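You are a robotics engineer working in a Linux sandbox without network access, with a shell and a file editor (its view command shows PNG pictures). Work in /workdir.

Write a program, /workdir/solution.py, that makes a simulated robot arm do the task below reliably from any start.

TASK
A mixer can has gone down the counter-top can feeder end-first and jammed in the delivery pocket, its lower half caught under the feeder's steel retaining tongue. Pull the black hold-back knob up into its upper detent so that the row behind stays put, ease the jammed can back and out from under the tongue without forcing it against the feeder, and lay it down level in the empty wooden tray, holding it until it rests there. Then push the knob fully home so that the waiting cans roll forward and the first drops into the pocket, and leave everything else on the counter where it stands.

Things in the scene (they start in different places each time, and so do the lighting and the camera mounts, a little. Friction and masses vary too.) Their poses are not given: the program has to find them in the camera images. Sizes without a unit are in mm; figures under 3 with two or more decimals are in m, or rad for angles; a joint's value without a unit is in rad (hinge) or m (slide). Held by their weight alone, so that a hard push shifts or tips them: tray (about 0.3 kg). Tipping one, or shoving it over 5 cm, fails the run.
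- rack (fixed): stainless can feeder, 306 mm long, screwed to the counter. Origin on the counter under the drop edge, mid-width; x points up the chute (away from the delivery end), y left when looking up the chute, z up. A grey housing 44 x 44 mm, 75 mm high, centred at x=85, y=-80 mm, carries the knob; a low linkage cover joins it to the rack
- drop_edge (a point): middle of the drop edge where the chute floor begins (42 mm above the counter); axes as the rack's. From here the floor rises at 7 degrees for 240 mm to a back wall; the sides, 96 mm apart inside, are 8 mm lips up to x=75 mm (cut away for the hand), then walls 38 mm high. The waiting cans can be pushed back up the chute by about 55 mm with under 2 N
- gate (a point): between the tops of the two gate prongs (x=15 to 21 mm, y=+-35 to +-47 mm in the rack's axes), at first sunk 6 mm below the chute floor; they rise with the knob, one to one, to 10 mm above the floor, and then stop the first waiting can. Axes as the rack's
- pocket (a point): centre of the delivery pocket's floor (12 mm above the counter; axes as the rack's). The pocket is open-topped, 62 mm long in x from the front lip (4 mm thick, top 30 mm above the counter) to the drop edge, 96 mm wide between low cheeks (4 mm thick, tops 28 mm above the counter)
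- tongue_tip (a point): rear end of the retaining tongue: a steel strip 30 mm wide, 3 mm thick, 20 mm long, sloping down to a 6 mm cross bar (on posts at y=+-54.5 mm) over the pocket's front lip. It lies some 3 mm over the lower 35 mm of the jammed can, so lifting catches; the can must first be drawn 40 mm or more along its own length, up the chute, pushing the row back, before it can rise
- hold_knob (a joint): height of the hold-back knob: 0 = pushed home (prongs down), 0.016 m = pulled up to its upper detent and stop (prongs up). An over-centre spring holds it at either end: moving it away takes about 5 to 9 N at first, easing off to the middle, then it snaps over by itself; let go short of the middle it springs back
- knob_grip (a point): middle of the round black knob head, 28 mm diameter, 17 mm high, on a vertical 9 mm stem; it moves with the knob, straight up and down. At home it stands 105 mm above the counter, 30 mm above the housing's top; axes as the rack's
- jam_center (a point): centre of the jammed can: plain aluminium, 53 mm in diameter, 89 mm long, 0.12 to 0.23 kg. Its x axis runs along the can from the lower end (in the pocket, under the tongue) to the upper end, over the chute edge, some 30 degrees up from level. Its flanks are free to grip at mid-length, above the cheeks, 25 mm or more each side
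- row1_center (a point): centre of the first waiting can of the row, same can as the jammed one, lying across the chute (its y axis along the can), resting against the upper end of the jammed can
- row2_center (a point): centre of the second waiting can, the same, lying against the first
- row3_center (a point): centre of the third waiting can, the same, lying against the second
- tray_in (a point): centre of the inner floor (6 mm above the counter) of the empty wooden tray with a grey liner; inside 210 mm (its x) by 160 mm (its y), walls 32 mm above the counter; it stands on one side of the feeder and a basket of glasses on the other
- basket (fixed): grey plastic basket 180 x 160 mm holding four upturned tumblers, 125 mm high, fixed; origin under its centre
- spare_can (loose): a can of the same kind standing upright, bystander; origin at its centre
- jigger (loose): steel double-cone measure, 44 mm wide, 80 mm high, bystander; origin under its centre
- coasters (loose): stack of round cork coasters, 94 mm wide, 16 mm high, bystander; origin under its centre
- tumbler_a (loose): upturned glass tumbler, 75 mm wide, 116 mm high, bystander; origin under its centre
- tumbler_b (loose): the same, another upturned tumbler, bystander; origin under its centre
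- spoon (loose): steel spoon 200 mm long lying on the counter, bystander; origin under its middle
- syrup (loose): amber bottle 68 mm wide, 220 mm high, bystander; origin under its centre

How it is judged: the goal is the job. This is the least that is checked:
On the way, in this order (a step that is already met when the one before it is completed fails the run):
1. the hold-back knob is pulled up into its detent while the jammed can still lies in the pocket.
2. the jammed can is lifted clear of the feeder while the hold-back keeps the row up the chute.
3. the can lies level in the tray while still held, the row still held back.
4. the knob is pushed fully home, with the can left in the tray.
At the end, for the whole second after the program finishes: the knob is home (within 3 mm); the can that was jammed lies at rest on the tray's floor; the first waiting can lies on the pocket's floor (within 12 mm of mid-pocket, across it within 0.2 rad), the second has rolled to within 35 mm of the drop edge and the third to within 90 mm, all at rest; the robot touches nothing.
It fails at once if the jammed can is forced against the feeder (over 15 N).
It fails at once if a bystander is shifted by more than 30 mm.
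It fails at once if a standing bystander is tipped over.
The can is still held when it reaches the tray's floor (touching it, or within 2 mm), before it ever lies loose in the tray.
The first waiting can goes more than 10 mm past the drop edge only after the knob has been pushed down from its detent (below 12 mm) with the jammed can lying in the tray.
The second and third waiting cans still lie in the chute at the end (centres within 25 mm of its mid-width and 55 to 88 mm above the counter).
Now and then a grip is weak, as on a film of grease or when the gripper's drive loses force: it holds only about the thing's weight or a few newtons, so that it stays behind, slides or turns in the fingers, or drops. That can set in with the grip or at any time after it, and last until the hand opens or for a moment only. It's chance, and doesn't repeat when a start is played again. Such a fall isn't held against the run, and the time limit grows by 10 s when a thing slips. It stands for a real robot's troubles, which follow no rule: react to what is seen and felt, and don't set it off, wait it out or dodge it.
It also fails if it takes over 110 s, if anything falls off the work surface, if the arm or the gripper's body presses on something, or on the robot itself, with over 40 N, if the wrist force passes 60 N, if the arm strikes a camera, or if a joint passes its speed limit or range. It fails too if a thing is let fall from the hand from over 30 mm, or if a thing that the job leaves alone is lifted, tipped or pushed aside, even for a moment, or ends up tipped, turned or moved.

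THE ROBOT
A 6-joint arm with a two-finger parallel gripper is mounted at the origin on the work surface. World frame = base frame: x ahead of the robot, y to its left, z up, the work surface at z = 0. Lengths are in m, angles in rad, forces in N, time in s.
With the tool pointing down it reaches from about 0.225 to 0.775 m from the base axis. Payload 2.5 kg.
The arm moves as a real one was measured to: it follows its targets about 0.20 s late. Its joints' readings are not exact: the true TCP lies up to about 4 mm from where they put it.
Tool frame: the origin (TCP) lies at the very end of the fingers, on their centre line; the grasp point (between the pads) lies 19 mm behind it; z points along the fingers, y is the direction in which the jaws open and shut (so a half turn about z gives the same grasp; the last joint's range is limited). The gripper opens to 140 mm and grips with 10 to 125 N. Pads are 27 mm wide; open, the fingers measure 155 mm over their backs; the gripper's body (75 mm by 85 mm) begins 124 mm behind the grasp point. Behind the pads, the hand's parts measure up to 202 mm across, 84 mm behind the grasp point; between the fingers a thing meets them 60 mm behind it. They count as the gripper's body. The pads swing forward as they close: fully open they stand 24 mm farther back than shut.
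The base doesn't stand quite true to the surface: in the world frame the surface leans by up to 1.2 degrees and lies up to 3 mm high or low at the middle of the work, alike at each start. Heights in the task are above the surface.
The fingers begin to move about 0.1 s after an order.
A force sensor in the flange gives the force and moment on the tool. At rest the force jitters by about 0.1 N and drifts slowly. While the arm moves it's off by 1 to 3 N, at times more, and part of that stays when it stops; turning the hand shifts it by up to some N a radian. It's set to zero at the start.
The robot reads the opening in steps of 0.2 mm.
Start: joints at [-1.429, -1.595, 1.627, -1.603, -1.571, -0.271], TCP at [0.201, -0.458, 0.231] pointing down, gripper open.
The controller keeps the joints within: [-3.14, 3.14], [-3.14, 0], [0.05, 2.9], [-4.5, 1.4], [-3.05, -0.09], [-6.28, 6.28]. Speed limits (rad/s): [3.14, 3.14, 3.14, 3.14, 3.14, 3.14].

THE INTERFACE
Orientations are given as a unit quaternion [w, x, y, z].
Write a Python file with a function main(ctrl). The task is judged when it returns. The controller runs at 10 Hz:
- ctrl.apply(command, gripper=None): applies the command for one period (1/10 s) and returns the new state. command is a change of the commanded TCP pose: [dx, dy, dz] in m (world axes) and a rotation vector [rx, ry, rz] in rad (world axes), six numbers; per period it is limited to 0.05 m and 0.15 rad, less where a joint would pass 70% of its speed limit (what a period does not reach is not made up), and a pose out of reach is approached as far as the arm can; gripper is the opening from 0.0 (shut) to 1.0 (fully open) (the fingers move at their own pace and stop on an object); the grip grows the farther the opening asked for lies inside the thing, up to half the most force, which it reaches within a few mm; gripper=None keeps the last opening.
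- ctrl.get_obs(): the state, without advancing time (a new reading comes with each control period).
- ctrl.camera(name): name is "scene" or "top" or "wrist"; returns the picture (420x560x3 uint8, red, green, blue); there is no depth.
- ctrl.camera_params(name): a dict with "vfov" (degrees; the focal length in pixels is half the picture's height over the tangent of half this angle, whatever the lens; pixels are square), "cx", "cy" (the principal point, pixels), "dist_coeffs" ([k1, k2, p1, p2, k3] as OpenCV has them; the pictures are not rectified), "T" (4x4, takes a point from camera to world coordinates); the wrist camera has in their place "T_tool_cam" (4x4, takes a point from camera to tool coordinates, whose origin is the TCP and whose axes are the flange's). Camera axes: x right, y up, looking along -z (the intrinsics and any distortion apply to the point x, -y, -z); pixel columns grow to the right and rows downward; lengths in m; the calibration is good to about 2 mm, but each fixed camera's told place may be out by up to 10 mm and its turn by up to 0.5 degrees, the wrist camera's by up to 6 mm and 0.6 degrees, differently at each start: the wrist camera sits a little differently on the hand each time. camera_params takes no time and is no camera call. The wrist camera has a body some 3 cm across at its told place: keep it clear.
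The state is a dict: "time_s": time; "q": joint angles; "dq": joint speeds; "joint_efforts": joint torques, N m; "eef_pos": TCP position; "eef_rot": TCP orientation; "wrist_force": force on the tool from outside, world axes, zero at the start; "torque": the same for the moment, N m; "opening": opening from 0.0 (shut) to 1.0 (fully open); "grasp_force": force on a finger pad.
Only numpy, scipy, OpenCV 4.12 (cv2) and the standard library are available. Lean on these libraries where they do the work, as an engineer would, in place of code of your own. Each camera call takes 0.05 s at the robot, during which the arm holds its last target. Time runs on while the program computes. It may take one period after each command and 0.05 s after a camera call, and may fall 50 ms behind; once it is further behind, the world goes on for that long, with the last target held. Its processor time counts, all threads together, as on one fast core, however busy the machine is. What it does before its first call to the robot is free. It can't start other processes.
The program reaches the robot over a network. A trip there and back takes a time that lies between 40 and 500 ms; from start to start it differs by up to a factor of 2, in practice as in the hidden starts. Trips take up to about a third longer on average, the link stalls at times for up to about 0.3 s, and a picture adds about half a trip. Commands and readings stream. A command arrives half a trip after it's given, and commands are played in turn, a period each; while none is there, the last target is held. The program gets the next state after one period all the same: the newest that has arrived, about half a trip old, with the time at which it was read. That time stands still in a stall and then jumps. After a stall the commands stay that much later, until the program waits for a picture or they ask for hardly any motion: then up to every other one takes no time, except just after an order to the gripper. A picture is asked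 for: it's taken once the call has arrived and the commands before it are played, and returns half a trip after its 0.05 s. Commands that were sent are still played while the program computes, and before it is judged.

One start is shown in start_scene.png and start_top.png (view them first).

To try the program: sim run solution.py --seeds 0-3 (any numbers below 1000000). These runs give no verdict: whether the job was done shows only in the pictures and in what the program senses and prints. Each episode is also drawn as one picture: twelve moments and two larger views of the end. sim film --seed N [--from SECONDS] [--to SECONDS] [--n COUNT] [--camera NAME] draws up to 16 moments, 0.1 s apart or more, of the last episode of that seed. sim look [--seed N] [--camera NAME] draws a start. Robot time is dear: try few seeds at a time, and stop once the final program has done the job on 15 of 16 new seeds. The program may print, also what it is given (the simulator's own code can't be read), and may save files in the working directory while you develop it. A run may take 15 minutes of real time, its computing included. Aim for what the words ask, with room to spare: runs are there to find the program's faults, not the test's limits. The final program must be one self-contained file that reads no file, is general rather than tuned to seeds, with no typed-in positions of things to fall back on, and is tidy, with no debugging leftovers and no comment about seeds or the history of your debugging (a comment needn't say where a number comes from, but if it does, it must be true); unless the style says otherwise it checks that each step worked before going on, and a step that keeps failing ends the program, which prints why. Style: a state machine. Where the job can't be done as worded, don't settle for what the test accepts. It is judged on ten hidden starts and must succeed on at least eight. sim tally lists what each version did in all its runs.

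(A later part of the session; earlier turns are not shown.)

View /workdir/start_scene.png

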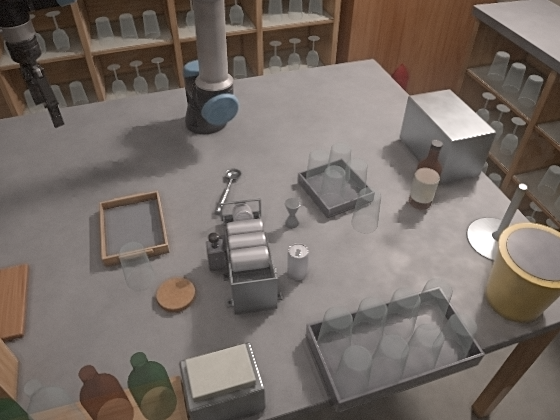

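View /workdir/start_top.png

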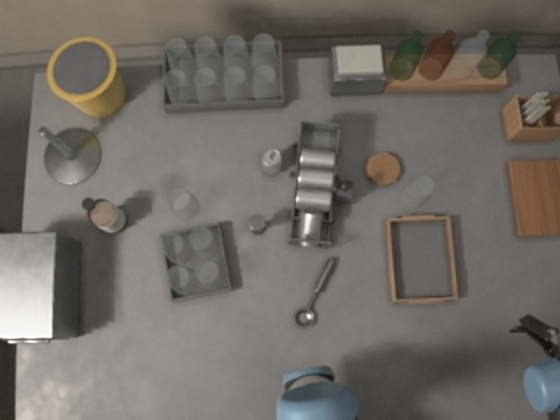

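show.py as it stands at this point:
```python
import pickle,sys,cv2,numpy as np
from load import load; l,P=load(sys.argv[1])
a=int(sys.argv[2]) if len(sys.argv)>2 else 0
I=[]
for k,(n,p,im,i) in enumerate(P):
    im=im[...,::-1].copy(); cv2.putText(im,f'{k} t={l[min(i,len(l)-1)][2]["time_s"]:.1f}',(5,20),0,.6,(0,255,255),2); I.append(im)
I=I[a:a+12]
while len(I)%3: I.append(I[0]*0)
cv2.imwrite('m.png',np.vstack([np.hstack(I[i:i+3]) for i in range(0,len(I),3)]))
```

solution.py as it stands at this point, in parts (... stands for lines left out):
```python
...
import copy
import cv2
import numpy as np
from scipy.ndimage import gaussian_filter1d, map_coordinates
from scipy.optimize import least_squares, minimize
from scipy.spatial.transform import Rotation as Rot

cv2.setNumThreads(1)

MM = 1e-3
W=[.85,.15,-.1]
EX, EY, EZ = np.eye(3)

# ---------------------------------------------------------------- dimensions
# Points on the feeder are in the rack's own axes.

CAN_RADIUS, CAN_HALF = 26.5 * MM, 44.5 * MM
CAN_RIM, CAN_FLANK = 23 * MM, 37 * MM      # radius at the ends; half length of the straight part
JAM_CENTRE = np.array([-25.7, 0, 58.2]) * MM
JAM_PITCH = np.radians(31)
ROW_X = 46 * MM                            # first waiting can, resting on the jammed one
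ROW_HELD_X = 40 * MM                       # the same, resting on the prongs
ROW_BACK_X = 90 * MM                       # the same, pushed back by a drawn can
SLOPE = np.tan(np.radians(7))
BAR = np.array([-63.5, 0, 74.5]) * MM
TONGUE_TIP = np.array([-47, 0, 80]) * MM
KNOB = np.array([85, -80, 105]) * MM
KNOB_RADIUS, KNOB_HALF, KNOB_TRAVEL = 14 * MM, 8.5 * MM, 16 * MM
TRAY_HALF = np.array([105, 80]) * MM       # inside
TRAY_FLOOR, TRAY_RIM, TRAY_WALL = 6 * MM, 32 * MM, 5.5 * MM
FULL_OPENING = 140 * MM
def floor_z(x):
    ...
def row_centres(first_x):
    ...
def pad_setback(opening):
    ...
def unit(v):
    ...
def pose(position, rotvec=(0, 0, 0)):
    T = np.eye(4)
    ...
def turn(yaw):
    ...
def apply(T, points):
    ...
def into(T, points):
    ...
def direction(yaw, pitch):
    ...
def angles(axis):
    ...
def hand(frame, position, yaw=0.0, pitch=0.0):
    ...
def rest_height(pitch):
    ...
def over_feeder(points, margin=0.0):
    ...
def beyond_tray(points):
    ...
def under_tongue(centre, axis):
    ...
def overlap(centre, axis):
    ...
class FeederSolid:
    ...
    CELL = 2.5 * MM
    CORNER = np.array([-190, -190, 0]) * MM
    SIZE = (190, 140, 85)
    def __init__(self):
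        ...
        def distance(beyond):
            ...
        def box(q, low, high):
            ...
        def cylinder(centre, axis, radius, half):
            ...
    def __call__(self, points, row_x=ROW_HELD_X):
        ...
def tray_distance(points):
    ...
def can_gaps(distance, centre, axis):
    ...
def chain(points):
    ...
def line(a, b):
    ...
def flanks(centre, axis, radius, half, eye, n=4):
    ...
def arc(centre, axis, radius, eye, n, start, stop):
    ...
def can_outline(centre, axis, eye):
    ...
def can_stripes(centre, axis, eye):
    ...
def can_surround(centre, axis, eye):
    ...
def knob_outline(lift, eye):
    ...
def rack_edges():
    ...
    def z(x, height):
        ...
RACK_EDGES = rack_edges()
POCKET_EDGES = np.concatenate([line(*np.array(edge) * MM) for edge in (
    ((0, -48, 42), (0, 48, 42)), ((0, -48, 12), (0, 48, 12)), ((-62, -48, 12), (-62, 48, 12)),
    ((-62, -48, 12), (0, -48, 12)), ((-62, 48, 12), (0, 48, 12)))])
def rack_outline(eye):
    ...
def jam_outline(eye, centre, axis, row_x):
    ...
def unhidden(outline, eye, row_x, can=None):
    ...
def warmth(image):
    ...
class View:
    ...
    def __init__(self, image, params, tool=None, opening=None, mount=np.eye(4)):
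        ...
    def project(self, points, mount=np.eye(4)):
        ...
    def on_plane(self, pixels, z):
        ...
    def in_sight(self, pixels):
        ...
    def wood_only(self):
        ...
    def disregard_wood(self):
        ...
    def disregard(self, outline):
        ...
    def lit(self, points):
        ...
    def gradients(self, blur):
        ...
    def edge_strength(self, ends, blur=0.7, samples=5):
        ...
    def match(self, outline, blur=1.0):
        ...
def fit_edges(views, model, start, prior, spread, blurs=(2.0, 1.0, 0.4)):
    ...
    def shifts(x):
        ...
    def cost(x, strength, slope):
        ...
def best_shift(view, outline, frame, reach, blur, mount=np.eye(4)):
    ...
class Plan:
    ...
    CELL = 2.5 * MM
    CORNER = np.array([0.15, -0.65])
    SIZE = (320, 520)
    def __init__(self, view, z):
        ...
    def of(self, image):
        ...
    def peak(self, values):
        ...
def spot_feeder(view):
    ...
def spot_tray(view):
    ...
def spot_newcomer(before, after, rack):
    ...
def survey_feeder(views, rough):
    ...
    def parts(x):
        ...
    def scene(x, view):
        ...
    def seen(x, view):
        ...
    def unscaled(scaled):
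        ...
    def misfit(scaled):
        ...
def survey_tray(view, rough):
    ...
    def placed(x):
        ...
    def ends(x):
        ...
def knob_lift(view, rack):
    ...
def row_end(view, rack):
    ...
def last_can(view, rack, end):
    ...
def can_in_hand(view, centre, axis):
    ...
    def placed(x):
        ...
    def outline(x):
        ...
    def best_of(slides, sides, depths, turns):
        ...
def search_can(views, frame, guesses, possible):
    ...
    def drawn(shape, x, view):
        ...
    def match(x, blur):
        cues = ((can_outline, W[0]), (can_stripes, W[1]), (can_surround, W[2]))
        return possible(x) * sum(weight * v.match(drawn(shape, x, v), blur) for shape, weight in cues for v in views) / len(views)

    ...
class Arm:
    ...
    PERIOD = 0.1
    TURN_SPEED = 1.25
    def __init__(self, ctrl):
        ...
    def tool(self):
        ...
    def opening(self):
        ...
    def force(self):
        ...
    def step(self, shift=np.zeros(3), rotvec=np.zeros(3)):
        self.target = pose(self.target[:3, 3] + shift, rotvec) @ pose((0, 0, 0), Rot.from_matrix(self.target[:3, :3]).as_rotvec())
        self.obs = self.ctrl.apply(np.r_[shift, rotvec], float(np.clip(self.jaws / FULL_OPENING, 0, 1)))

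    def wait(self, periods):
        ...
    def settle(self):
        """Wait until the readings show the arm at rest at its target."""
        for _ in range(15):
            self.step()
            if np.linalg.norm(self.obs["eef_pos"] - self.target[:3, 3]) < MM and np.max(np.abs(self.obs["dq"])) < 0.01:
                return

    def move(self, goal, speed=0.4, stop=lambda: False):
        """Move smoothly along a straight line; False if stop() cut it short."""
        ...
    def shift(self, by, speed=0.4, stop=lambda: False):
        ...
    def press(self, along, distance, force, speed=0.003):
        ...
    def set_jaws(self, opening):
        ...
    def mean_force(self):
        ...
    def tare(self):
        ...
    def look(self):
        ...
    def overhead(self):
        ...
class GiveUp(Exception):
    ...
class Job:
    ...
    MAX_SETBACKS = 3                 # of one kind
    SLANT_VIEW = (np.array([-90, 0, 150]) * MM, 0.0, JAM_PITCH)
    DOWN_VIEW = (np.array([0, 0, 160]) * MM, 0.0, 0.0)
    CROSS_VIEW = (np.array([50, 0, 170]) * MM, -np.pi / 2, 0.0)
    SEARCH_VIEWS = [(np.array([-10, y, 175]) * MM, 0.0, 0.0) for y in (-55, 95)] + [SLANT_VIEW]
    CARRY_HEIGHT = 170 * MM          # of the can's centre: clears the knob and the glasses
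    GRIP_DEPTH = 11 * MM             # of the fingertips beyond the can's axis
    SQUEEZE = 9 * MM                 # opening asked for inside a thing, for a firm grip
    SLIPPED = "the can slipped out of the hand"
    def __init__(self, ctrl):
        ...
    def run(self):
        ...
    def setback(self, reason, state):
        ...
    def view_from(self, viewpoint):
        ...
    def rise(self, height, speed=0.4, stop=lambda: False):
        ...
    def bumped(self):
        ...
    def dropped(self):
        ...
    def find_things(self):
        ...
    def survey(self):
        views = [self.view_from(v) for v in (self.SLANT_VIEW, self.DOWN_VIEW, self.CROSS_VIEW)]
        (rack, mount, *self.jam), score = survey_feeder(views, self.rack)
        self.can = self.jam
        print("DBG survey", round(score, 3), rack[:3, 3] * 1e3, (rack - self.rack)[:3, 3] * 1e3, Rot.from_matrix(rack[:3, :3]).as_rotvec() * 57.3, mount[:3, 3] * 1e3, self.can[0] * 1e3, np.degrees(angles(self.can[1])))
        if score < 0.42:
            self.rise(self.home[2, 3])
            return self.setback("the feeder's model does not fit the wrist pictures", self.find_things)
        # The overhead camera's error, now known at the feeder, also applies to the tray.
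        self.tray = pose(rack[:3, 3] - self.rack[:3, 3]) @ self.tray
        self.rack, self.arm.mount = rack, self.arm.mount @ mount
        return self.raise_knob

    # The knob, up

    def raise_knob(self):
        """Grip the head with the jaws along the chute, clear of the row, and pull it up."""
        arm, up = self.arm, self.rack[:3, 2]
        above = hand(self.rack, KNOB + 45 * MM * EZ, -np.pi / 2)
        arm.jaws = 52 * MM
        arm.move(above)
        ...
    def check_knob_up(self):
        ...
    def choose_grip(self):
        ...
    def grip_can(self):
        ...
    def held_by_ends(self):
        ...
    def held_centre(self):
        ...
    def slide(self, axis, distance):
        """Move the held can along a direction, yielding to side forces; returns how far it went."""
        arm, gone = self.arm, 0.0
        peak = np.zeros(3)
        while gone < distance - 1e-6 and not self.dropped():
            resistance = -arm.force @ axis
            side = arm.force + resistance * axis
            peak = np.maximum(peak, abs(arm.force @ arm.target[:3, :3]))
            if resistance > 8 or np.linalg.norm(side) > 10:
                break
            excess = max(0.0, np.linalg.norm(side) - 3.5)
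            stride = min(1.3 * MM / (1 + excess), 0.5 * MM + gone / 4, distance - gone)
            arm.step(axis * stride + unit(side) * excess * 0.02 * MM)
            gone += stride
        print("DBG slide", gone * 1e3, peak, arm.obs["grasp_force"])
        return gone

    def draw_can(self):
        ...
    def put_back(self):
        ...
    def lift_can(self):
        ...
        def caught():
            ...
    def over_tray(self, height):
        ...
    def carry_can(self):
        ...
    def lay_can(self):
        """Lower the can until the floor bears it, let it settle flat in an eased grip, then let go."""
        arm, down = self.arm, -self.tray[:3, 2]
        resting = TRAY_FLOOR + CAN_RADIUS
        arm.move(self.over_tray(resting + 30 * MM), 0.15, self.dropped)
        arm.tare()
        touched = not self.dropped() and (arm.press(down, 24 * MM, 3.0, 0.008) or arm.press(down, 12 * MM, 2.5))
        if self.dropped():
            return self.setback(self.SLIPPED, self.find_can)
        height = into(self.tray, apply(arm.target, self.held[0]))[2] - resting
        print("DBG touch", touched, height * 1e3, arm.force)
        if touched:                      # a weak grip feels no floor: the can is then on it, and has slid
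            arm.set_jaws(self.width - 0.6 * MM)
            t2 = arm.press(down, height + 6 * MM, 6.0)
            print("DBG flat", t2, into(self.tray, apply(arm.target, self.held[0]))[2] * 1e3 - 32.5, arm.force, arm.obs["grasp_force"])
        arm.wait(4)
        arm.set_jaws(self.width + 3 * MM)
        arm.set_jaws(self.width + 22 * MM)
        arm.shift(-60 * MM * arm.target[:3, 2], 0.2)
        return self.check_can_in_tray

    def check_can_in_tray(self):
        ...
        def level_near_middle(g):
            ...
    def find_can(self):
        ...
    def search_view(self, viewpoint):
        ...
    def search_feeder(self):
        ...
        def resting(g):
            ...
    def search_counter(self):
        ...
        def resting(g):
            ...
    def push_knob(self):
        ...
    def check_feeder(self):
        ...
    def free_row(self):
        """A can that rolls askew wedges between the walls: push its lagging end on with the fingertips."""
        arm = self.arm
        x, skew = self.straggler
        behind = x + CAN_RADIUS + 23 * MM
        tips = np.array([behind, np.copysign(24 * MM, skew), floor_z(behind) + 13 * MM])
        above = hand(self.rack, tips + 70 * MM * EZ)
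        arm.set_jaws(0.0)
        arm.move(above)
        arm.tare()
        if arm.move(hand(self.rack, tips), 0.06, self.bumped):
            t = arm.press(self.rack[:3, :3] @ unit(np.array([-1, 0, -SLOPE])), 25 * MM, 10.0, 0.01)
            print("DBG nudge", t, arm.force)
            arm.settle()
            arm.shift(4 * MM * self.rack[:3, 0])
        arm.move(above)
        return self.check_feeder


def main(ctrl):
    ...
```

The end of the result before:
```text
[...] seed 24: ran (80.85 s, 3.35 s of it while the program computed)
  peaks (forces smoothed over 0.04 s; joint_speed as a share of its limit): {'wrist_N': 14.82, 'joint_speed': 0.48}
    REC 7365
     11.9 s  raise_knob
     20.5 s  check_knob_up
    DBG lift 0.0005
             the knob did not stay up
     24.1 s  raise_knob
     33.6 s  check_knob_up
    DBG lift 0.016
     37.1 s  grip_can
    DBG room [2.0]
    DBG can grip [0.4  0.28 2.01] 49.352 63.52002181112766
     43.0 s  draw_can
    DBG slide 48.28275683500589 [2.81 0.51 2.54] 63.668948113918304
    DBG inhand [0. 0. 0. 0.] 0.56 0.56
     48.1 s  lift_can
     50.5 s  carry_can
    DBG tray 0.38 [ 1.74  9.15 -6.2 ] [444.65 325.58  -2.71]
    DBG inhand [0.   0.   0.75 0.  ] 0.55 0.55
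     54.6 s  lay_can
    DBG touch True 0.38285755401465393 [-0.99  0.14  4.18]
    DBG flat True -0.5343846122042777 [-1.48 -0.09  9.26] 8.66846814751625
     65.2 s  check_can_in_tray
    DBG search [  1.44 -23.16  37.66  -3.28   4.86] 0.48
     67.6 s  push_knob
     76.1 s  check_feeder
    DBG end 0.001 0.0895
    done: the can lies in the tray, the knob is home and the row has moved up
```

```bash
cd /workdir; sed -i 's/arm.press(down, 12 \* MM, 2.5)/arm.press(down, 15 * MM, 2.5)/; s/arm.press(down, height + 6 \* MM, 6.0)/arm.press(down, height + 9 * MM, 6.0)/' solution.py
python3 show.py 7365 7; cp m.png m2.png
cat > nudge.py <<'E'

def _t(s):
    v=s.view_from((np.array([.04,0,.16]),0.,0.)); s.straggler=last_can(v,s.rack,.178); s.free_row(); return None
_t.__name__='raise_knob'
Job.raise_knob=_t
_p=Arm.press
Arm.press=lambda s,a,d,f,sp=.003:_p(s,a,d,2.0,.004)
E
cat solution.py nudge.py rec.py > run_c.py; sim run run_c.py --seeds 25; sim film --seed 25 --from 14 --to 24 --n 8 --camera wrist;  cp pics/$(ls -t pics|head -1) m.png
```

View /workdir/m.png

View /workdir/m2.png

```text
seed 25: ran (23.68 s, 2.39 s of it while the program computed)
  peaks (forces smoothed over 0.04 s; joint_speed as a share of its limit): {'wrist_N': 6.7, 'joint_speed': 0.46}
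  printed:
    REC 8185
      1.6 s  find_things
    DBG find 0.23635219037532806 0.4842357933521271
      1.8 s  survey
    DBG survey 0.577 [560.95 -48.48   3.74] [15.95 -0.98  3.74] [-0.01 -0.69 -2.82] [ 2.98  1.82 -0.8 ] [-25.98  -2.03  57.36] [ 0.31 30.03]
     10.6 s  raise_knob
    DBG last 0.1505 0.0
    DBG nudge True [5.18 0.34 0.  ]
    done: the can lies in the tray, the knob is home and the row has moved up
seed 25 drawn, picture: /workdir/pics/film_35_25.png
1 run
picture: /workdir/pics/part_6_25.png
```

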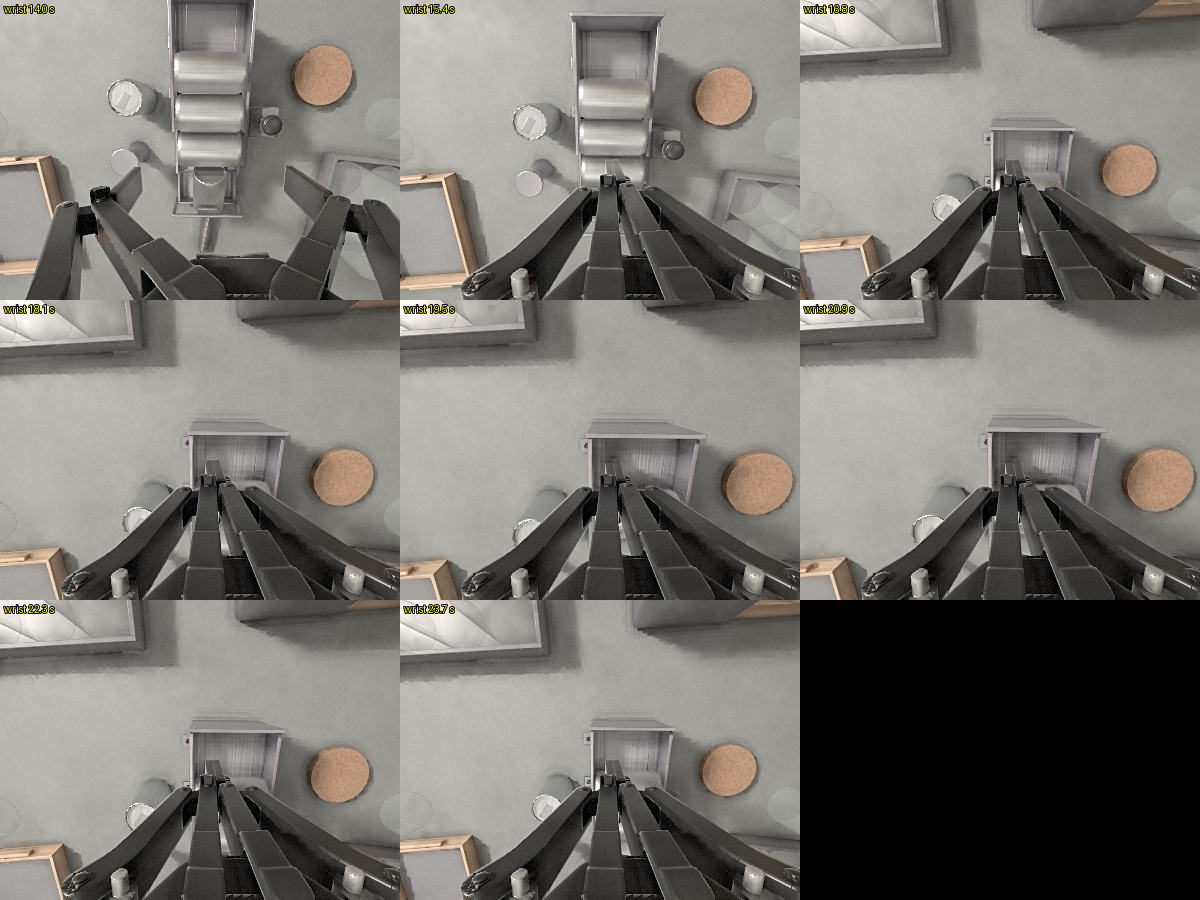

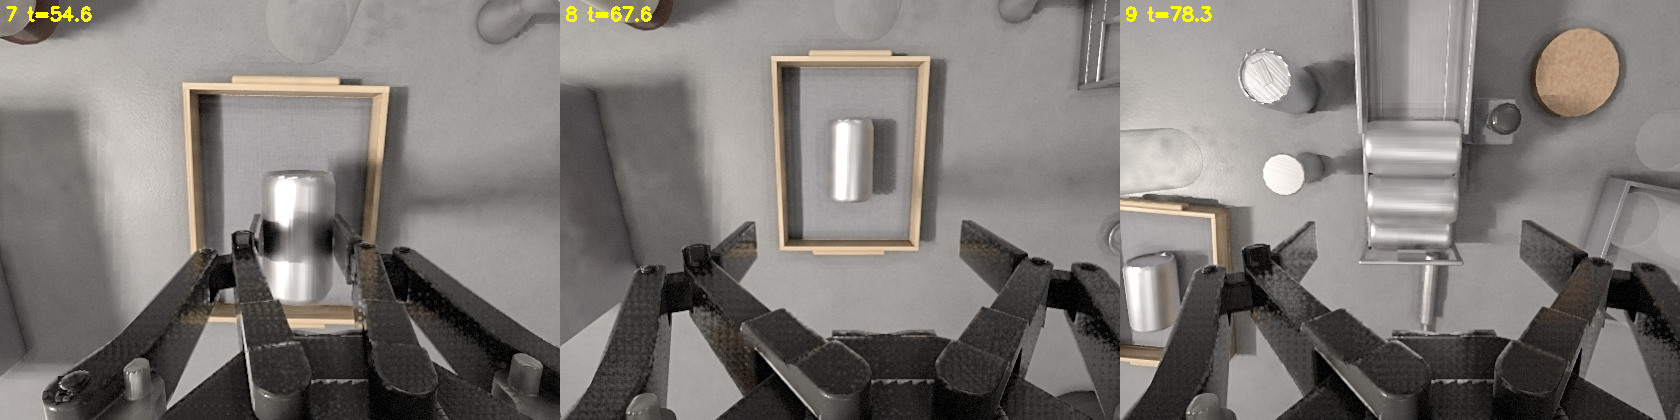

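```bash
cd /workdir; cp solution.py dbg.py; python3 - <<'E'
import re
s=open('solution.py').read()
def rep(a,b):
    global s
    assert s.count(a)==1,a
    s=s.replace(a,b)
s=''.join(l for l in s.splitlines(True) if 'DBG' not in l)
rep("W=[.85,.15,-.1]\n","")
rep("((can_outline, W[0]), (can_stripes, W[1]), (can_surround, W[2]))","((can_outline, 0.85), (can_stripes, 0.15), (can_surround, -0.1))")
rep("t2 = arm.press","arm.press"); rep("t = arm.press","arm.press")
rep("        peak = np.zeros(3)\n",""); rep("            peak = np.maximum(peak, abs(arm.force @ arm.target[:3, :3]))\n","")
rep("behind = x + CAN_RADIUS + 23 * MM","behind, lean = x + CAN_RADIUS + 28 * MM, 0.25      # leaning back keeps the wrist within reach")
rep("hand(self.rack, tips + 70 * MM * EZ)","hand(self.rack, tips + 70 * MM * EZ, 0.0, lean)")
rep("hand(self.rack, tips), 0.06","hand(self.rack, tips, 0.0, lean), 0.06")
rep("25 * MM, 10.0, 0.01)","27 * MM, 10.0, 0.006)")
rep('''np.max(np.abs(self.obs["dq"])) < 0.01:
                return
''','''np.max(np.abs(self.obs["dq"])) < 0.01:
                return
        if np.linalg.norm(self.obs["eef_pos"] - self.target[:3, 3]) > 5 * MM:
            self.target = self.tool       # the controller has cut a command short
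''')
rep('''        self.target = pose(self.target[:3, 3] + shift, rotvec) @ pose((0, 0, 0), Rot.from_matrix(self.target[:3, :3]).as_rotvec())
''','''        turned = Rot.from_rotvec(rotvec) * Rot.from_matrix(self.target[:3, :3])
        self.target = pose(self.target[:3, 3] + shift, turned.as_rotvec())
''')
open('solution.py','w').write(s)
E
sed -n '/^class Arm/,$p' solution.py; awk 'length>120' solution.py | wc -l; wc -l solution.py
```

```text
class Arm:
    """Keeps the commanded tool pose and streams it to the controller. Speeds are peak values in m/s."""
    PERIOD = 0.1
    TURN_SPEED = 1.25

    def __init__(self, ctrl):
        self.ctrl = ctrl
        self.obs = ctrl.get_obs()
        self.target = self.tool
        self.jaws = FULL_OPENING          # the opening asked for
        self.mount = np.eye(4)            # the wrist camera's mounting error
        self.zero = np.zeros(3)

    @property
    def tool(self):
        return pose(self.obs["eef_pos"], Rot.from_quat(np.roll(self.obs["eef_rot"], -1)).as_rotvec())

    @property
    def opening(self):
        return self.obs["opening"] * FULL_OPENING

    @property
    def force(self):
        """Outside force on the tool since the last tare, world axes."""
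        return np.asarray(self.obs["wrist_force"]) - self.zero

    def step(self, shift=np.zeros(3), rotvec=np.zeros(3)):
        turned = Rot.from_rotvec(rotvec) * Rot.from_matrix(self.target[:3, :3])
        self.target = pose(self.target[:3, 3] + shift, turned.as_rotvec())
        self.obs = self.ctrl.apply(np.r_[shift, rotvec], float(np.clip(self.jaws / FULL_OPENING, 0, 1)))

    def wait(self, periods):
        for _ in range(periods):
            self.step()

    def settle(self):
        """Wait until the readings show the arm at rest at its target."""
        for _ in range(15):
            self.step()
            if np.linalg.norm(self.obs["eef_pos"] - self.target[:3, 3]) < MM and np.max(np.abs(self.obs["dq"])) < 0.01:
                return
        if np.linalg.norm(self.obs["eef_pos"] - self.target[:3, 3]) > 5 * MM:
            self.target = self.tool       # the controller has cut a command short

    def move(self, goal, speed=0.4, stop=lambda: False):
        """Move smoothly along a straight line; False if stop() cut it short."""
        shift = goal[:3, 3] - self.target[:3, 3]
        rotvec = Rot.from_matrix(goal[:3, :3] @ self.target[:3, :3].T).as_rotvec()
        distance = np.linalg.norm(shift)
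        duration = max(1.5 * distance / speed, 1.5 * np.linalg.norm(rotvec) / self.TURN_SPEED, 2 * np.sqrt(distance), 0.2)
        t = np.linspace(0, 1, int(np.ceil(duration / self.PERIOD)) + 1)
        for share in np.diff(3 * t ** 2 - 2 * t ** 3):
            self.step(shift * share, rotvec * share)
            if stop():
                return False
        return True

    def shift(self, by, speed=0.4, stop=lambda: False):
        return self.move(pose(by) @ self.target, speed, stop)

    def press(self, along, distance, force, speed=0.003):
        """Creep along a direction until it is resisted with `force`; False if it never is."""
        stride = speed * self.PERIOD
        for _ in range(int(distance / stride)):
            self.step(along * stride)
            if -self.force @ along > force:
                self.step(self.obs["eef_pos"] - self.target[:3, 3])
                return True
        return False

    def set_jaws(self, opening):
        """Order an opening and wait until the fingers have reached it or stopped on something."""
        self.jaws = opening
        for count in range(20):
            before = self.opening
            self.step()
            if abs(self.opening - opening) < 0.5 * MM or (count >= 5 and abs(self.opening - before) < 0.1 * MM):
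                return

    def mean_force(self):
        readings = []
        for _ in range(3):
            self.step()
            readings.append(self.force)
        return np.mean(readings, 0)

    def tare(self):
        self.settle()
        self.zero = self.zero + self.mean_force()

    def look(self):
        self.settle()
        image = self.ctrl.camera("wrist")
        self.step()
        return View(image, self.ctrl.camera_params("wrist"), self.tool, self.opening, self.mount)

    def overhead(self):
        return View(self.ctrl.camera("top"), self.ctrl.camera_params("top"))


# ------------------------------------------------------------- state machine

class GiveUp(Exception):
    """The job cannot go on; the message says why."""


class Job:
    """Each state is a method that does one step, checks it and returns the next state."""
    MAX_SETBACKS = 3                 # of one kind
    SLANT_VIEW = (np.array([-90, 0, 150]) * MM, 0.0, JAM_PITCH)
    DOWN_VIEW = (np.array([0, 0, 160]) * MM, 0.0, 0.0)
    CROSS_VIEW = (np.array([50, 0, 170]) * MM, -np.pi / 2, 0.0)
    SEARCH_VIEWS = [(np.array([-10, y, 175]) * MM, 0.0, 0.0) for y in (-55, 95)] + [SLANT_VIEW]
    CARRY_HEIGHT = 170 * MM          # of the can's centre: clears the knob and the glasses
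    GRIP_DEPTH = 11 * MM             # of the fingertips beyond the can's axis
    SQUEEZE = 9 * MM                 # opening asked for inside a thing, for a firm grip
    SLIPPED = "the can slipped out of the hand"

    def __init__(self, ctrl):
        self.solid = FeederSolid()
        self.arm = Arm(ctrl)
        self.home = self.arm.target
        self.setbacks = {}
        self.first_picture = None
        self.rack = self.tray = None     # poses
        self.jam = None                  # the can's centre and axis, rack axes, as first found
        self.can = None                  # centre and axis, rack axes, while it lies somewhere
        self.held = None                 # centre and axis, tool axes, while it is in the hand
        self.width = None                # of the can between the pads
        self.drawn = 0.0                 # how far the present grip has drawn it
        self.straggler = None            # x and skew of a waiting can that has stuck

    def run(self):
        state = self.find_things
        try:
            while state:
                print(f"{self.arm.obs['time_s']:5.1f} s  {state.__name__}")
                state = state()
            print("done: the can lies in the tray, the knob is home and the row has moved up")
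        except GiveUp as reason:
            print(f"stopped: {reason}")

    def setback(self, reason, state):
        """Note a step that did not work and name the state that mends it."""
        self.setbacks[reason] = self.setbacks.get(reason, 0) + 1
        if self.setbacks[reason] > self.MAX_SETBACKS:
            raise GiveUp(f"{reason}, {self.setbacks[reason]} times over")
        print(f"         {reason}")
        return state

    def view_from(self, viewpoint):
        self.arm.jaws = FULL_OPENING
        self.arm.move(hand(self.rack, *viewpoint))
        return self.arm.look()

    def rise(self, height, speed=0.4, stop=lambda: False):
        return self.arm.shift(max(0.0, height - self.arm.target[2, 3]) * EZ, speed, stop)

    def bumped(self):
        return np.linalg.norm(self.arm.force) > 8

    def dropped(self):
        return not -0.8 * self.SQUEEZE < self.arm.opening - self.width < 1.5 * MM

    # Looking

    def find_things(self):
        self.arm.move(self.home)
        self.first_picture = self.arm.overhead()
        self.rack, rack_score = spot_feeder(self.first_picture)
        self.tray, tray_score = spot_tray(self.first_picture)
        if rack_score < 0.15 or tray_score < 0.25:
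            return self.setback("the feeder or the tray is not in the overhead picture", self.find_things)
        return self.survey

    def survey(self):
        views = [self.view_from(v) for v in (self.SLANT_VIEW, self.DOWN_VIEW, self.CROSS_VIEW)]
        (rack, mount, *self.jam), score = survey_feeder(views, self.rack)
        self.can = self.jam
        if score < 0.42:
            self.rise(self.home[2, 3])
            return self.setback("the feeder's model does not fit the wrist pictures", self.find_things)
        # The overhead camera's error, now known at the feeder, also applies to the tray.
        self.tray = pose(rack[:3, 3] - self.rack[:3, 3]) @ self.tray
        self.rack, self.arm.mount = rack, self.arm.mount @ mount
        return self.raise_knob

    # The knob, up

    def raise_knob(self):
        """Grip the head with the jaws along the chute, clear of the row, and pull it up."""
        arm, up = self.arm, self.rack[:3, 2]
        above = hand(self.rack, KNOB + 45 * MM * EZ, -np.pi / 2)
        arm.jaws = 52 * MM
        arm.move(above)
        arm.tare()
        if not arm.move(hand(self.rack, KNOB - 13 * MM * EZ, -np.pi / 2), 0.08, self.bumped):
            arm.move(above)
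            return self.setback("the fingers met something on the way to the knob", self.survey)
        arm.set_jaws(2 * KNOB_RADIUS + 3 * MM)
        arm.set_jaws(2 * KNOB_RADIUS - 1.5 * MM)
        across = arm.target[:3, 1]
        for _ in range(12):              # the knob cannot give way, so the hand centres itself on it
            side_force = arm.force @ across
            if abs(side_force) < 2.5:
                break
            arm.step(across * np.clip(0.03 * side_force, -0.4, 0.4) * MM)
        arm.set_jaws(2 * KNOB_RADIUS - 6 * MM)
        arm.shift((KNOB_TRAVEL - MM) * up, 0.02, lambda: np.linalg.norm(arm.force) > 25)
        arm.settle()
        arm.set_jaws(52 * MM)
        arm.move(hand(self.rack, KNOB + 60 * MM * EZ, -np.pi / 2))
        return self.check_knob_up

    def check_knob_up(self):
        lift = knob_lift(self.view_from(self.SLANT_VIEW), self.rack)
        if lift < KNOB_TRAVEL - 4 * MM:
            return self.setback("the knob did not stay up", self.raise_knob)
        return self.grip_can

    # The can

    def choose_grip(self):
        """The grip with room for the fingers: hand pose (rack axes) and the can's width between the pads.

        The first choice is on the flanks, square to the axis; a can that has rolled up
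        against something is taken by its ends.
        """
        centre, axis = self.can
        yaw, pitch = angles(axis)
        if under_tongue(centre, axis) and pitch < np.pi / 4:
            options = [(yaw, pitch, CAN_RADIUS)]
        elif pitch > np.radians(75):
            options = [(y, np.pi / 4, CAN_RADIUS) for y in np.radians([0, 45, -45, 90, -90])]
        else:
            options = [(yaw, p, CAN_RADIUS) for p in (min(pitch, np.pi / 4), pitch / 2, 0.0)]
        if pitch < np.radians(12):
            options.append((yaw + np.pi / 2, 0.0, CAN_HALF))
        to_tray = np.linalg.inv(self.tray) @ self.rack
        grips = []
        for yaw, pitch, half in options:
            if np.cos(yaw) < -1e-6:
                yaw, pitch = yaw + np.pi, -pitch
            setback = pad_setback(2 * half)
            grip = hand(np.eye(4), centre, yaw, pitch) @ pose((self.GRIP_DEPTH + setback) * EZ)
            sweep = np.array([(x * MM, s * (half + y * MM), -setback - z * MM) for x in (-13, 0, 13)
                              for y in range(-10, 21, 3) for z in (0, 10, 20, 35) for s in (-1, 1)])
            sweep = apply(grip, sweep)
            room = min(self.solid(sweep).min(), tray_distance(apply(to_tray, sweep)).min() - 4 * MM)
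            grips.append((min(room, 2 * MM), grip, 2 * half))
        room, grip, width = max(grips, key=lambda g: g[0])
        if room < -4 * MM:
            raise GiveUp("the can lies where the fingers have no room to grip it")
        return grip, width

    def grip_can(self):
        arm = self.arm
        centre, axis = self.can
        grip, self.width = self.choose_grip()
        grip = self.rack @ grip
        above = grip @ pose(-65 * MM * EZ)
        in_feeder = over_feeder(centre)
        arm.jaws = self.width + (22 if in_feeder else 28) * MM
        if not in_feeder:
            arm.move(pose((self.CARRY_HEIGHT - above[2, 3]) * EZ) @ above)
        arm.move(above, 0.4 if in_feeder else 0.15)
        arm.tare()
        if not arm.move(grip, 0.06, self.bumped):
            arm.move(above)
            return self.setback("the fingers met something on the way to the can", self.find_can)
        arm.settle()
        to_tool = np.linalg.inv(arm.target) @ self.rack
        self.held = apply(to_tool, centre) + 0.6 * MM * EZ, to_tool[:3, :3] @ axis
        arm.set_jaws(self.width + 3 * MM)
        arm.set_jaws(self.width - 0.7 * MM)
        # The pads swing forward as they tighten, so the hand backs off meanwhile
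        # and ends with the can floating between its support and the tongue.
        for _ in range(4):
            arm.step(-arm.target[:3, 2] * 0.45 * MM)
            arm.jaws -= (self.SQUEEZE - 0.7 * MM) / 4
        arm.wait(5)
        self.drawn = 0.0
        if self.dropped() or arm.opening > self.width + 0.6 * MM:
            return self.setback("the fingers did not close on the can alone", self.find_can)
        return self.draw_can if under_tongue(centre, axis) else self.lift_can

    def held_by_ends(self):
        return self.width > 2 * CAN_RADIUS

    def held_centre(self):
        """The held can's centre, rack axes."""
        return into(self.rack, apply(self.arm.target, self.held[0]))

    def slide(self, axis, distance):
        """Move the held can along a direction, yielding to side forces; returns how far it went."""
        arm, gone = self.arm, 0.0
        while gone < distance - 1e-6 and not self.dropped():
            resistance = -arm.force @ axis
            side = arm.force + resistance * axis
            if resistance > 8 or np.linalg.norm(side) > 10:
                break
            excess = max(0.0, np.linalg.norm(side) - 3.5)
            stride = min(1.3 * MM / (1 + excess), 0.5 * MM + gone / 4, distance - gone)
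            arm.step(axis * stride + unit(side) * excess * 0.02 * MM)
            gone += stride
        return gone

    def draw_can(self):
        """Draw the can up its own axis, pushing the row back, and look whether it came along."""
        start, axis = self.can
        clearance = 8 * MM if self.drawn else 10 * MM
        self.drawn += self.slide(self.rack[:3, :3] @ axis, overlap(self.held_centre(), axis) + clearance)
        view = self.arm.look()
        if self.dropped():
            return self.setback(self.SLIPPED, self.find_can)
        self.held = can_in_hand(view, *self.held)
        caught = overlap(self.held_centre(), axis)
        if caught < -5 * MM:
            return self.lift_can
        if caught < 4 * MM:
            return self.setback("the can is not quite clear of the tongue", self.draw_can)
        return self.setback("the can is still under the tongue", self.put_back)

    def put_back(self):
        """Return the can most of the way, so that it slides gently back when let go."""
        start, axis = self.can
        self.slide(-self.rack[:3, :3] @ axis, (self.held_centre() - start) @ axis - 12 * MM)
        self.arm.settle()
        return self.find_can

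    def lift_can(self):
        """Raise the can. A drawn one first rises slowly, square to its axis, so the row follows it gently."""
        arm = self.arm
        start = arm.target
        up, speed = (-start[:3, 2], 0.035) if self.drawn else (EZ, 0.06)

        def caught():
            return self.bumped() or self.dropped()

        free = arm.shift(40 * MM * up, speed, caught)
        if not free and not self.dropped():
            arm.move(start, 0.04)
            return self.setback("the can caught on something as it rose", self.find_can)
        if not (free and self.rise(self.CARRY_HEIGHT + self.held[0][2], 0.2, self.dropped)):
            return self.setback(self.SLIPPED, self.find_can)
        return self.carry_can

    def over_tray(self, height):
        """Tool pose that holds the can level with its centre at a height over the tray's middle."""
        centre, axis = self.held
        pitch = 0.0 if self.held_by_ends() else np.arctan(axis[2] / axis[0])
        # A hand that has to lean does so towards the robot, away from the glasses behind the tray.
        level = hand(self.tray, height * EZ, np.pi if pitch < -0.3 else 0.0, pitch)
        return level @ pose(-centre)

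    def carry_can(self):
        arm = self.arm
        hover = 80 * MM
        if not (arm.move(self.over_tray(self.CARRY_HEIGHT), 0.3, self.dropped)
                and arm.move(self.over_tray(hover), 0.2, self.dropped)):
            return self.setback(self.SLIPPED, self.find_can)
        view = arm.look()
        if self.dropped():
            return self.setback(self.SLIPPED, self.find_can)
        facing = turn(0.0 if arm.target[:3, 0] @ self.tray[:3, 0] > 0 else np.pi)
        tray, score = survey_tray(view, self.tray @ facing)
        if score < 0.2:
            return self.setback("the tray's model does not fit the wrist picture", self.carry_can)
        self.tray = tray @ facing
        if not self.held_by_ends():
            self.held = can_in_hand(view, *self.held)
        return self.lay_can

    def lay_can(self):
        """Lower the can until the floor bears it, let it settle flat in an eased grip, then let go."""
        arm, down = self.arm, -self.tray[:3, 2]
        resting = TRAY_FLOOR + CAN_RADIUS
        arm.move(self.over_tray(resting + 30 * MM), 0.15, self.dropped)
        arm.tare()
        touched = not self.dropped() and (arm.press(down, 24 * MM, 3.0, 0.008) or arm.press(down, 15 * MM, 2.5))
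        if self.dropped():
            return self.setback(self.SLIPPED, self.find_can)
        height = into(self.tray, apply(arm.target, self.held[0]))[2] - resting
        if touched:                      # a weak grip feels no floor: the can is then on it, and has slid
            arm.set_jaws(self.width - 0.6 * MM)
            arm.press(down, height + 9 * MM, 6.0)
        arm.wait(4)
        arm.set_jaws(self.width + 3 * MM)
        arm.set_jaws(self.width + 22 * MM)
        arm.shift(-60 * MM * arm.target[:3, 2], 0.2)
        return self.check_can_in_tray

    def check_can_in_tray(self):
        arm = self.arm
        self.rise(120 * MM)
        arm.jaws = FULL_OPENING
        arm.move(hand(self.tray, np.array([-45, 0, 160]) * MM))
        resting = TRAY_FLOOR + CAN_RADIUS
        view = arm.look()
        view.disregard_wood()
        x, y, yaw = np.meshgrid(np.arange(-48, 49, 6) * MM, np.arange(-36, 37, 4) * MM, np.radians([-8, 0, 8, 82, 90, 98]))
        guesses = np.stack([x, y, 0 * x + resting, yaw, 0 * x], -1).reshape(-1, 5)

        def level_near_middle(g):
            return np.all(abs(g - [0, 0, resting, 0, 0]) < [50 * MM, 40 * MM, 6 * MM, np.inf, 0.1], -1)

        *_, score = search_can([view], self.tray, guesses, level_near_middle)
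        if score < 0.35:
            return self.setback("the can does not lie in the tray", self.find_can)
        return self.push_knob

    # A can that has slipped

    def find_can(self):
        """Let go, back away and find where the can has come to rest."""
        arm = self.arm
        near_feeder = over_feeder(into(self.rack, arm.tool[:3, 3]), 40 * MM)
        arm.set_jaws(self.width + 22 * MM)
        if arm.target[2, 3] < 120 * MM:
            arm.shift(-70 * MM * arm.target[:3, 2], 0.2)
        self.rise(self.CARRY_HEIGHT)
        searches = [self.search_feeder, self.search_counter]
        for search in searches if near_feeder else searches[::-1]:
            self.can = search()
            if self.can:
                return self.grip_can
        self.rise(self.CARRY_HEIGHT)
        return self.setback("the can is not to be seen where it could be gripped", self.find_can)

    def search_view(self, viewpoint):
        """A wrist view in which the feeder and the tray cannot be taken for the can."""
        view = self.view_from(viewpoint)
        eye = into(self.rack, view.eye)
        outline = np.concatenate([rack_outline(eye), POCKET_EDGES])
        view.disregard(apply(self.rack, outline[unhidden(outline, eye, ROW_HELD_X)]))
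        view.disregard_wood()
        return view

    def search_feeder(self):
        """The can's centre and axis if it rests on the feeder, roughly lengthwise or on end; else None."""
        views = [self.search_view(v) for v in self.SEARCH_VIEWS]
        random = np.random.default_rng(0)
        anywhere = random.uniform([-0.06, -0.03, 0.045, -0.6, -0.2], [0.05, 0.03, 0.135, 0.6, 1.8], (40000, 5))
        jam = np.r_[self.jam[0], angles(self.jam[1])]
        jammed = jam + random.normal(size=(500, 5)) * [0.002, 0.006, 0.001, 0.06, 0.01]

        def resting(g):
            """Not inside anything, and borne at both halves or on end; the row may be held or pushed back."""
            can = g[..., :3], direction(g[..., 3], g[..., 4])
            gaps = can_gaps(self.solid, *can)
            borne = np.where(abs(g[..., 4]) > 1.3, gaps.min(-1), gaps.max(-1)) < 5 * MM
            return borne & (can_gaps(lambda p: self.solid(p, ROW_BACK_X), *can).min(-1) > -5 * MM)

        centre, axis, score = search_can(views, self.rack, np.r_[anywhere, jammed], resting)
        yaw, pitch = angles(axis)
        if np.linalg.norm((centre - jam[:3])[::2]) < 6 * MM and abs(pitch - jam[4]) < 0.09 and abs(yaw) < 0.3:
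            # Back in the jam, where the feeder fixes its height and pitch better than these pictures do.
            centre, axis = np.array([jam[0], centre[1], jam[2]]), direction(yaw, jam[4])
        return (centre, axis) if score > 0.35 else None

    def search_counter(self):
        """The can's centre and axis if it has fallen on the counter or into the tray; else None."""
        arm = self.arm
        self.rise(self.home[2, 3])
        arm.jaws = FULL_OPENING
        arm.move(self.home)
        arm.settle()
        spot = spot_newcomer(self.first_picture, arm.overhead(), self.rack)
        if spot is None:
            return None
        spot = into(self.rack, spot) * [1, 1, 0]
        views = [self.search_view((spot + np.array(offset) * MM,)) for offset in ((-80, -50, 200), (-30, 50, 200))]
        random = np.random.default_rng(0)
        guesses = random.uniform([-0.06, -0.06, -0.004, 0, 0], [0.06, 0.06, 0.012, np.pi, 0], (14000, 5)) + np.r_[spot, 0, 0]
        guesses[:1000, 4] = np.pi / 2                              # standing
        guesses[1000:4000, 4] = random.uniform(-0.5, 0.5, 3000)    # one end propped up
        guesses[:, 2] += rest_height(guesses[:, 4])

        def resting(g):
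            """Low down, outside the feeder, and on something bright: a shadow has a can's outline too."""
            can = g[..., :3], direction(g[..., 3], g[..., 4])
            body = apply(self.rack, can_stripes(*can, into(self.rack, views[0].eye)).mean(-2))
            return ((abs(g[..., 2] - rest_height(g[..., 4]) - 3 * MM) < 12 * MM)
                    & (can_gaps(self.solid, *can).min(-1) > -5 * MM) & (views[0].lit(body).mean(-1) > 0.75))

        centre, axis, score = search_can(views, self.rack, guesses, resting)
        yaw, pitch = angles(axis)
        return (centre, direction(yaw, pitch if pitch > np.radians(10) else 0.0)) if score > 0.38 else None

    # The knob, home

    def push_knob(self):
        """Press the head down with the shut fingertips until it meets its stop."""
        arm = self.arm
        top = KNOB + KNOB_HALF * EZ
        above = hand(self.rack, top + 50 * MM * EZ)
        arm.jaws = 0.0
        arm.move(above)
        arm.move(hand(self.rack, top + (KNOB_TRAVEL + 6 * MM) * EZ), 0.1)
        arm.tare()
        arm.move(hand(self.rack, top + 6 * MM * EZ), 0.02, lambda: np.linalg.norm(arm.force) > 20)
        arm.settle()
        stopped = arm.press(-self.rack[:3, 2], 12 * MM, 4.0)
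        height = (into(self.rack, arm.target[:3, 3]) - top)[2]
        arm.wait(3)
        arm.move(above)
        if not stopped or height > 6.5 * MM:
            return self.setback("the knob did not reach its stop", self.push_knob)
        return self.check_feeder

    def check_feeder(self):
        view = self.view_from(self.DOWN_VIEW)
        end = row_end(view, self.rack)
        if knob_lift(view, self.rack) > KNOB_TRAVEL / 2:
            return self.setback("the knob is not home", self.push_knob)
        if end > 108 * MM:
            self.straggler = last_can(view, self.rack, end)
            return self.setback("the row has not rolled all the way", self.free_row)
        self.arm.wait(10)
        return None

    def free_row(self):
        """A can that rolls askew wedges between the walls: push its lagging end on with the fingertips."""
        arm = self.arm
        x, skew = self.straggler
        behind, lean = x + CAN_RADIUS + 28 * MM, 0.25      # leaning back keeps the wrist within reach
        tips = np.array([behind, np.copysign(24 * MM, skew), floor_z(behind) + 13 * MM])
        above = hand(self.rack, tips + 70 * MM * EZ, 0.0, lean)
        arm.set_jaws(0.0)
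        arm.move(above)
        arm.tare()
        if arm.move(hand(self.rack, tips, 0.0, lean), 0.06, self.bumped):
            arm.press(self.rack[:3, :3] @ unit(np.array([-1, 0, -SLOPE])), 27 * MM, 10.0, 0.006)
            arm.settle()
            arm.shift(4 * MM * self.rack[:3, 0])
        arm.move(above)
        return self.check_feeder


def main(ctrl):
    Job(ctrl).run()
9
1201 solution.py
```

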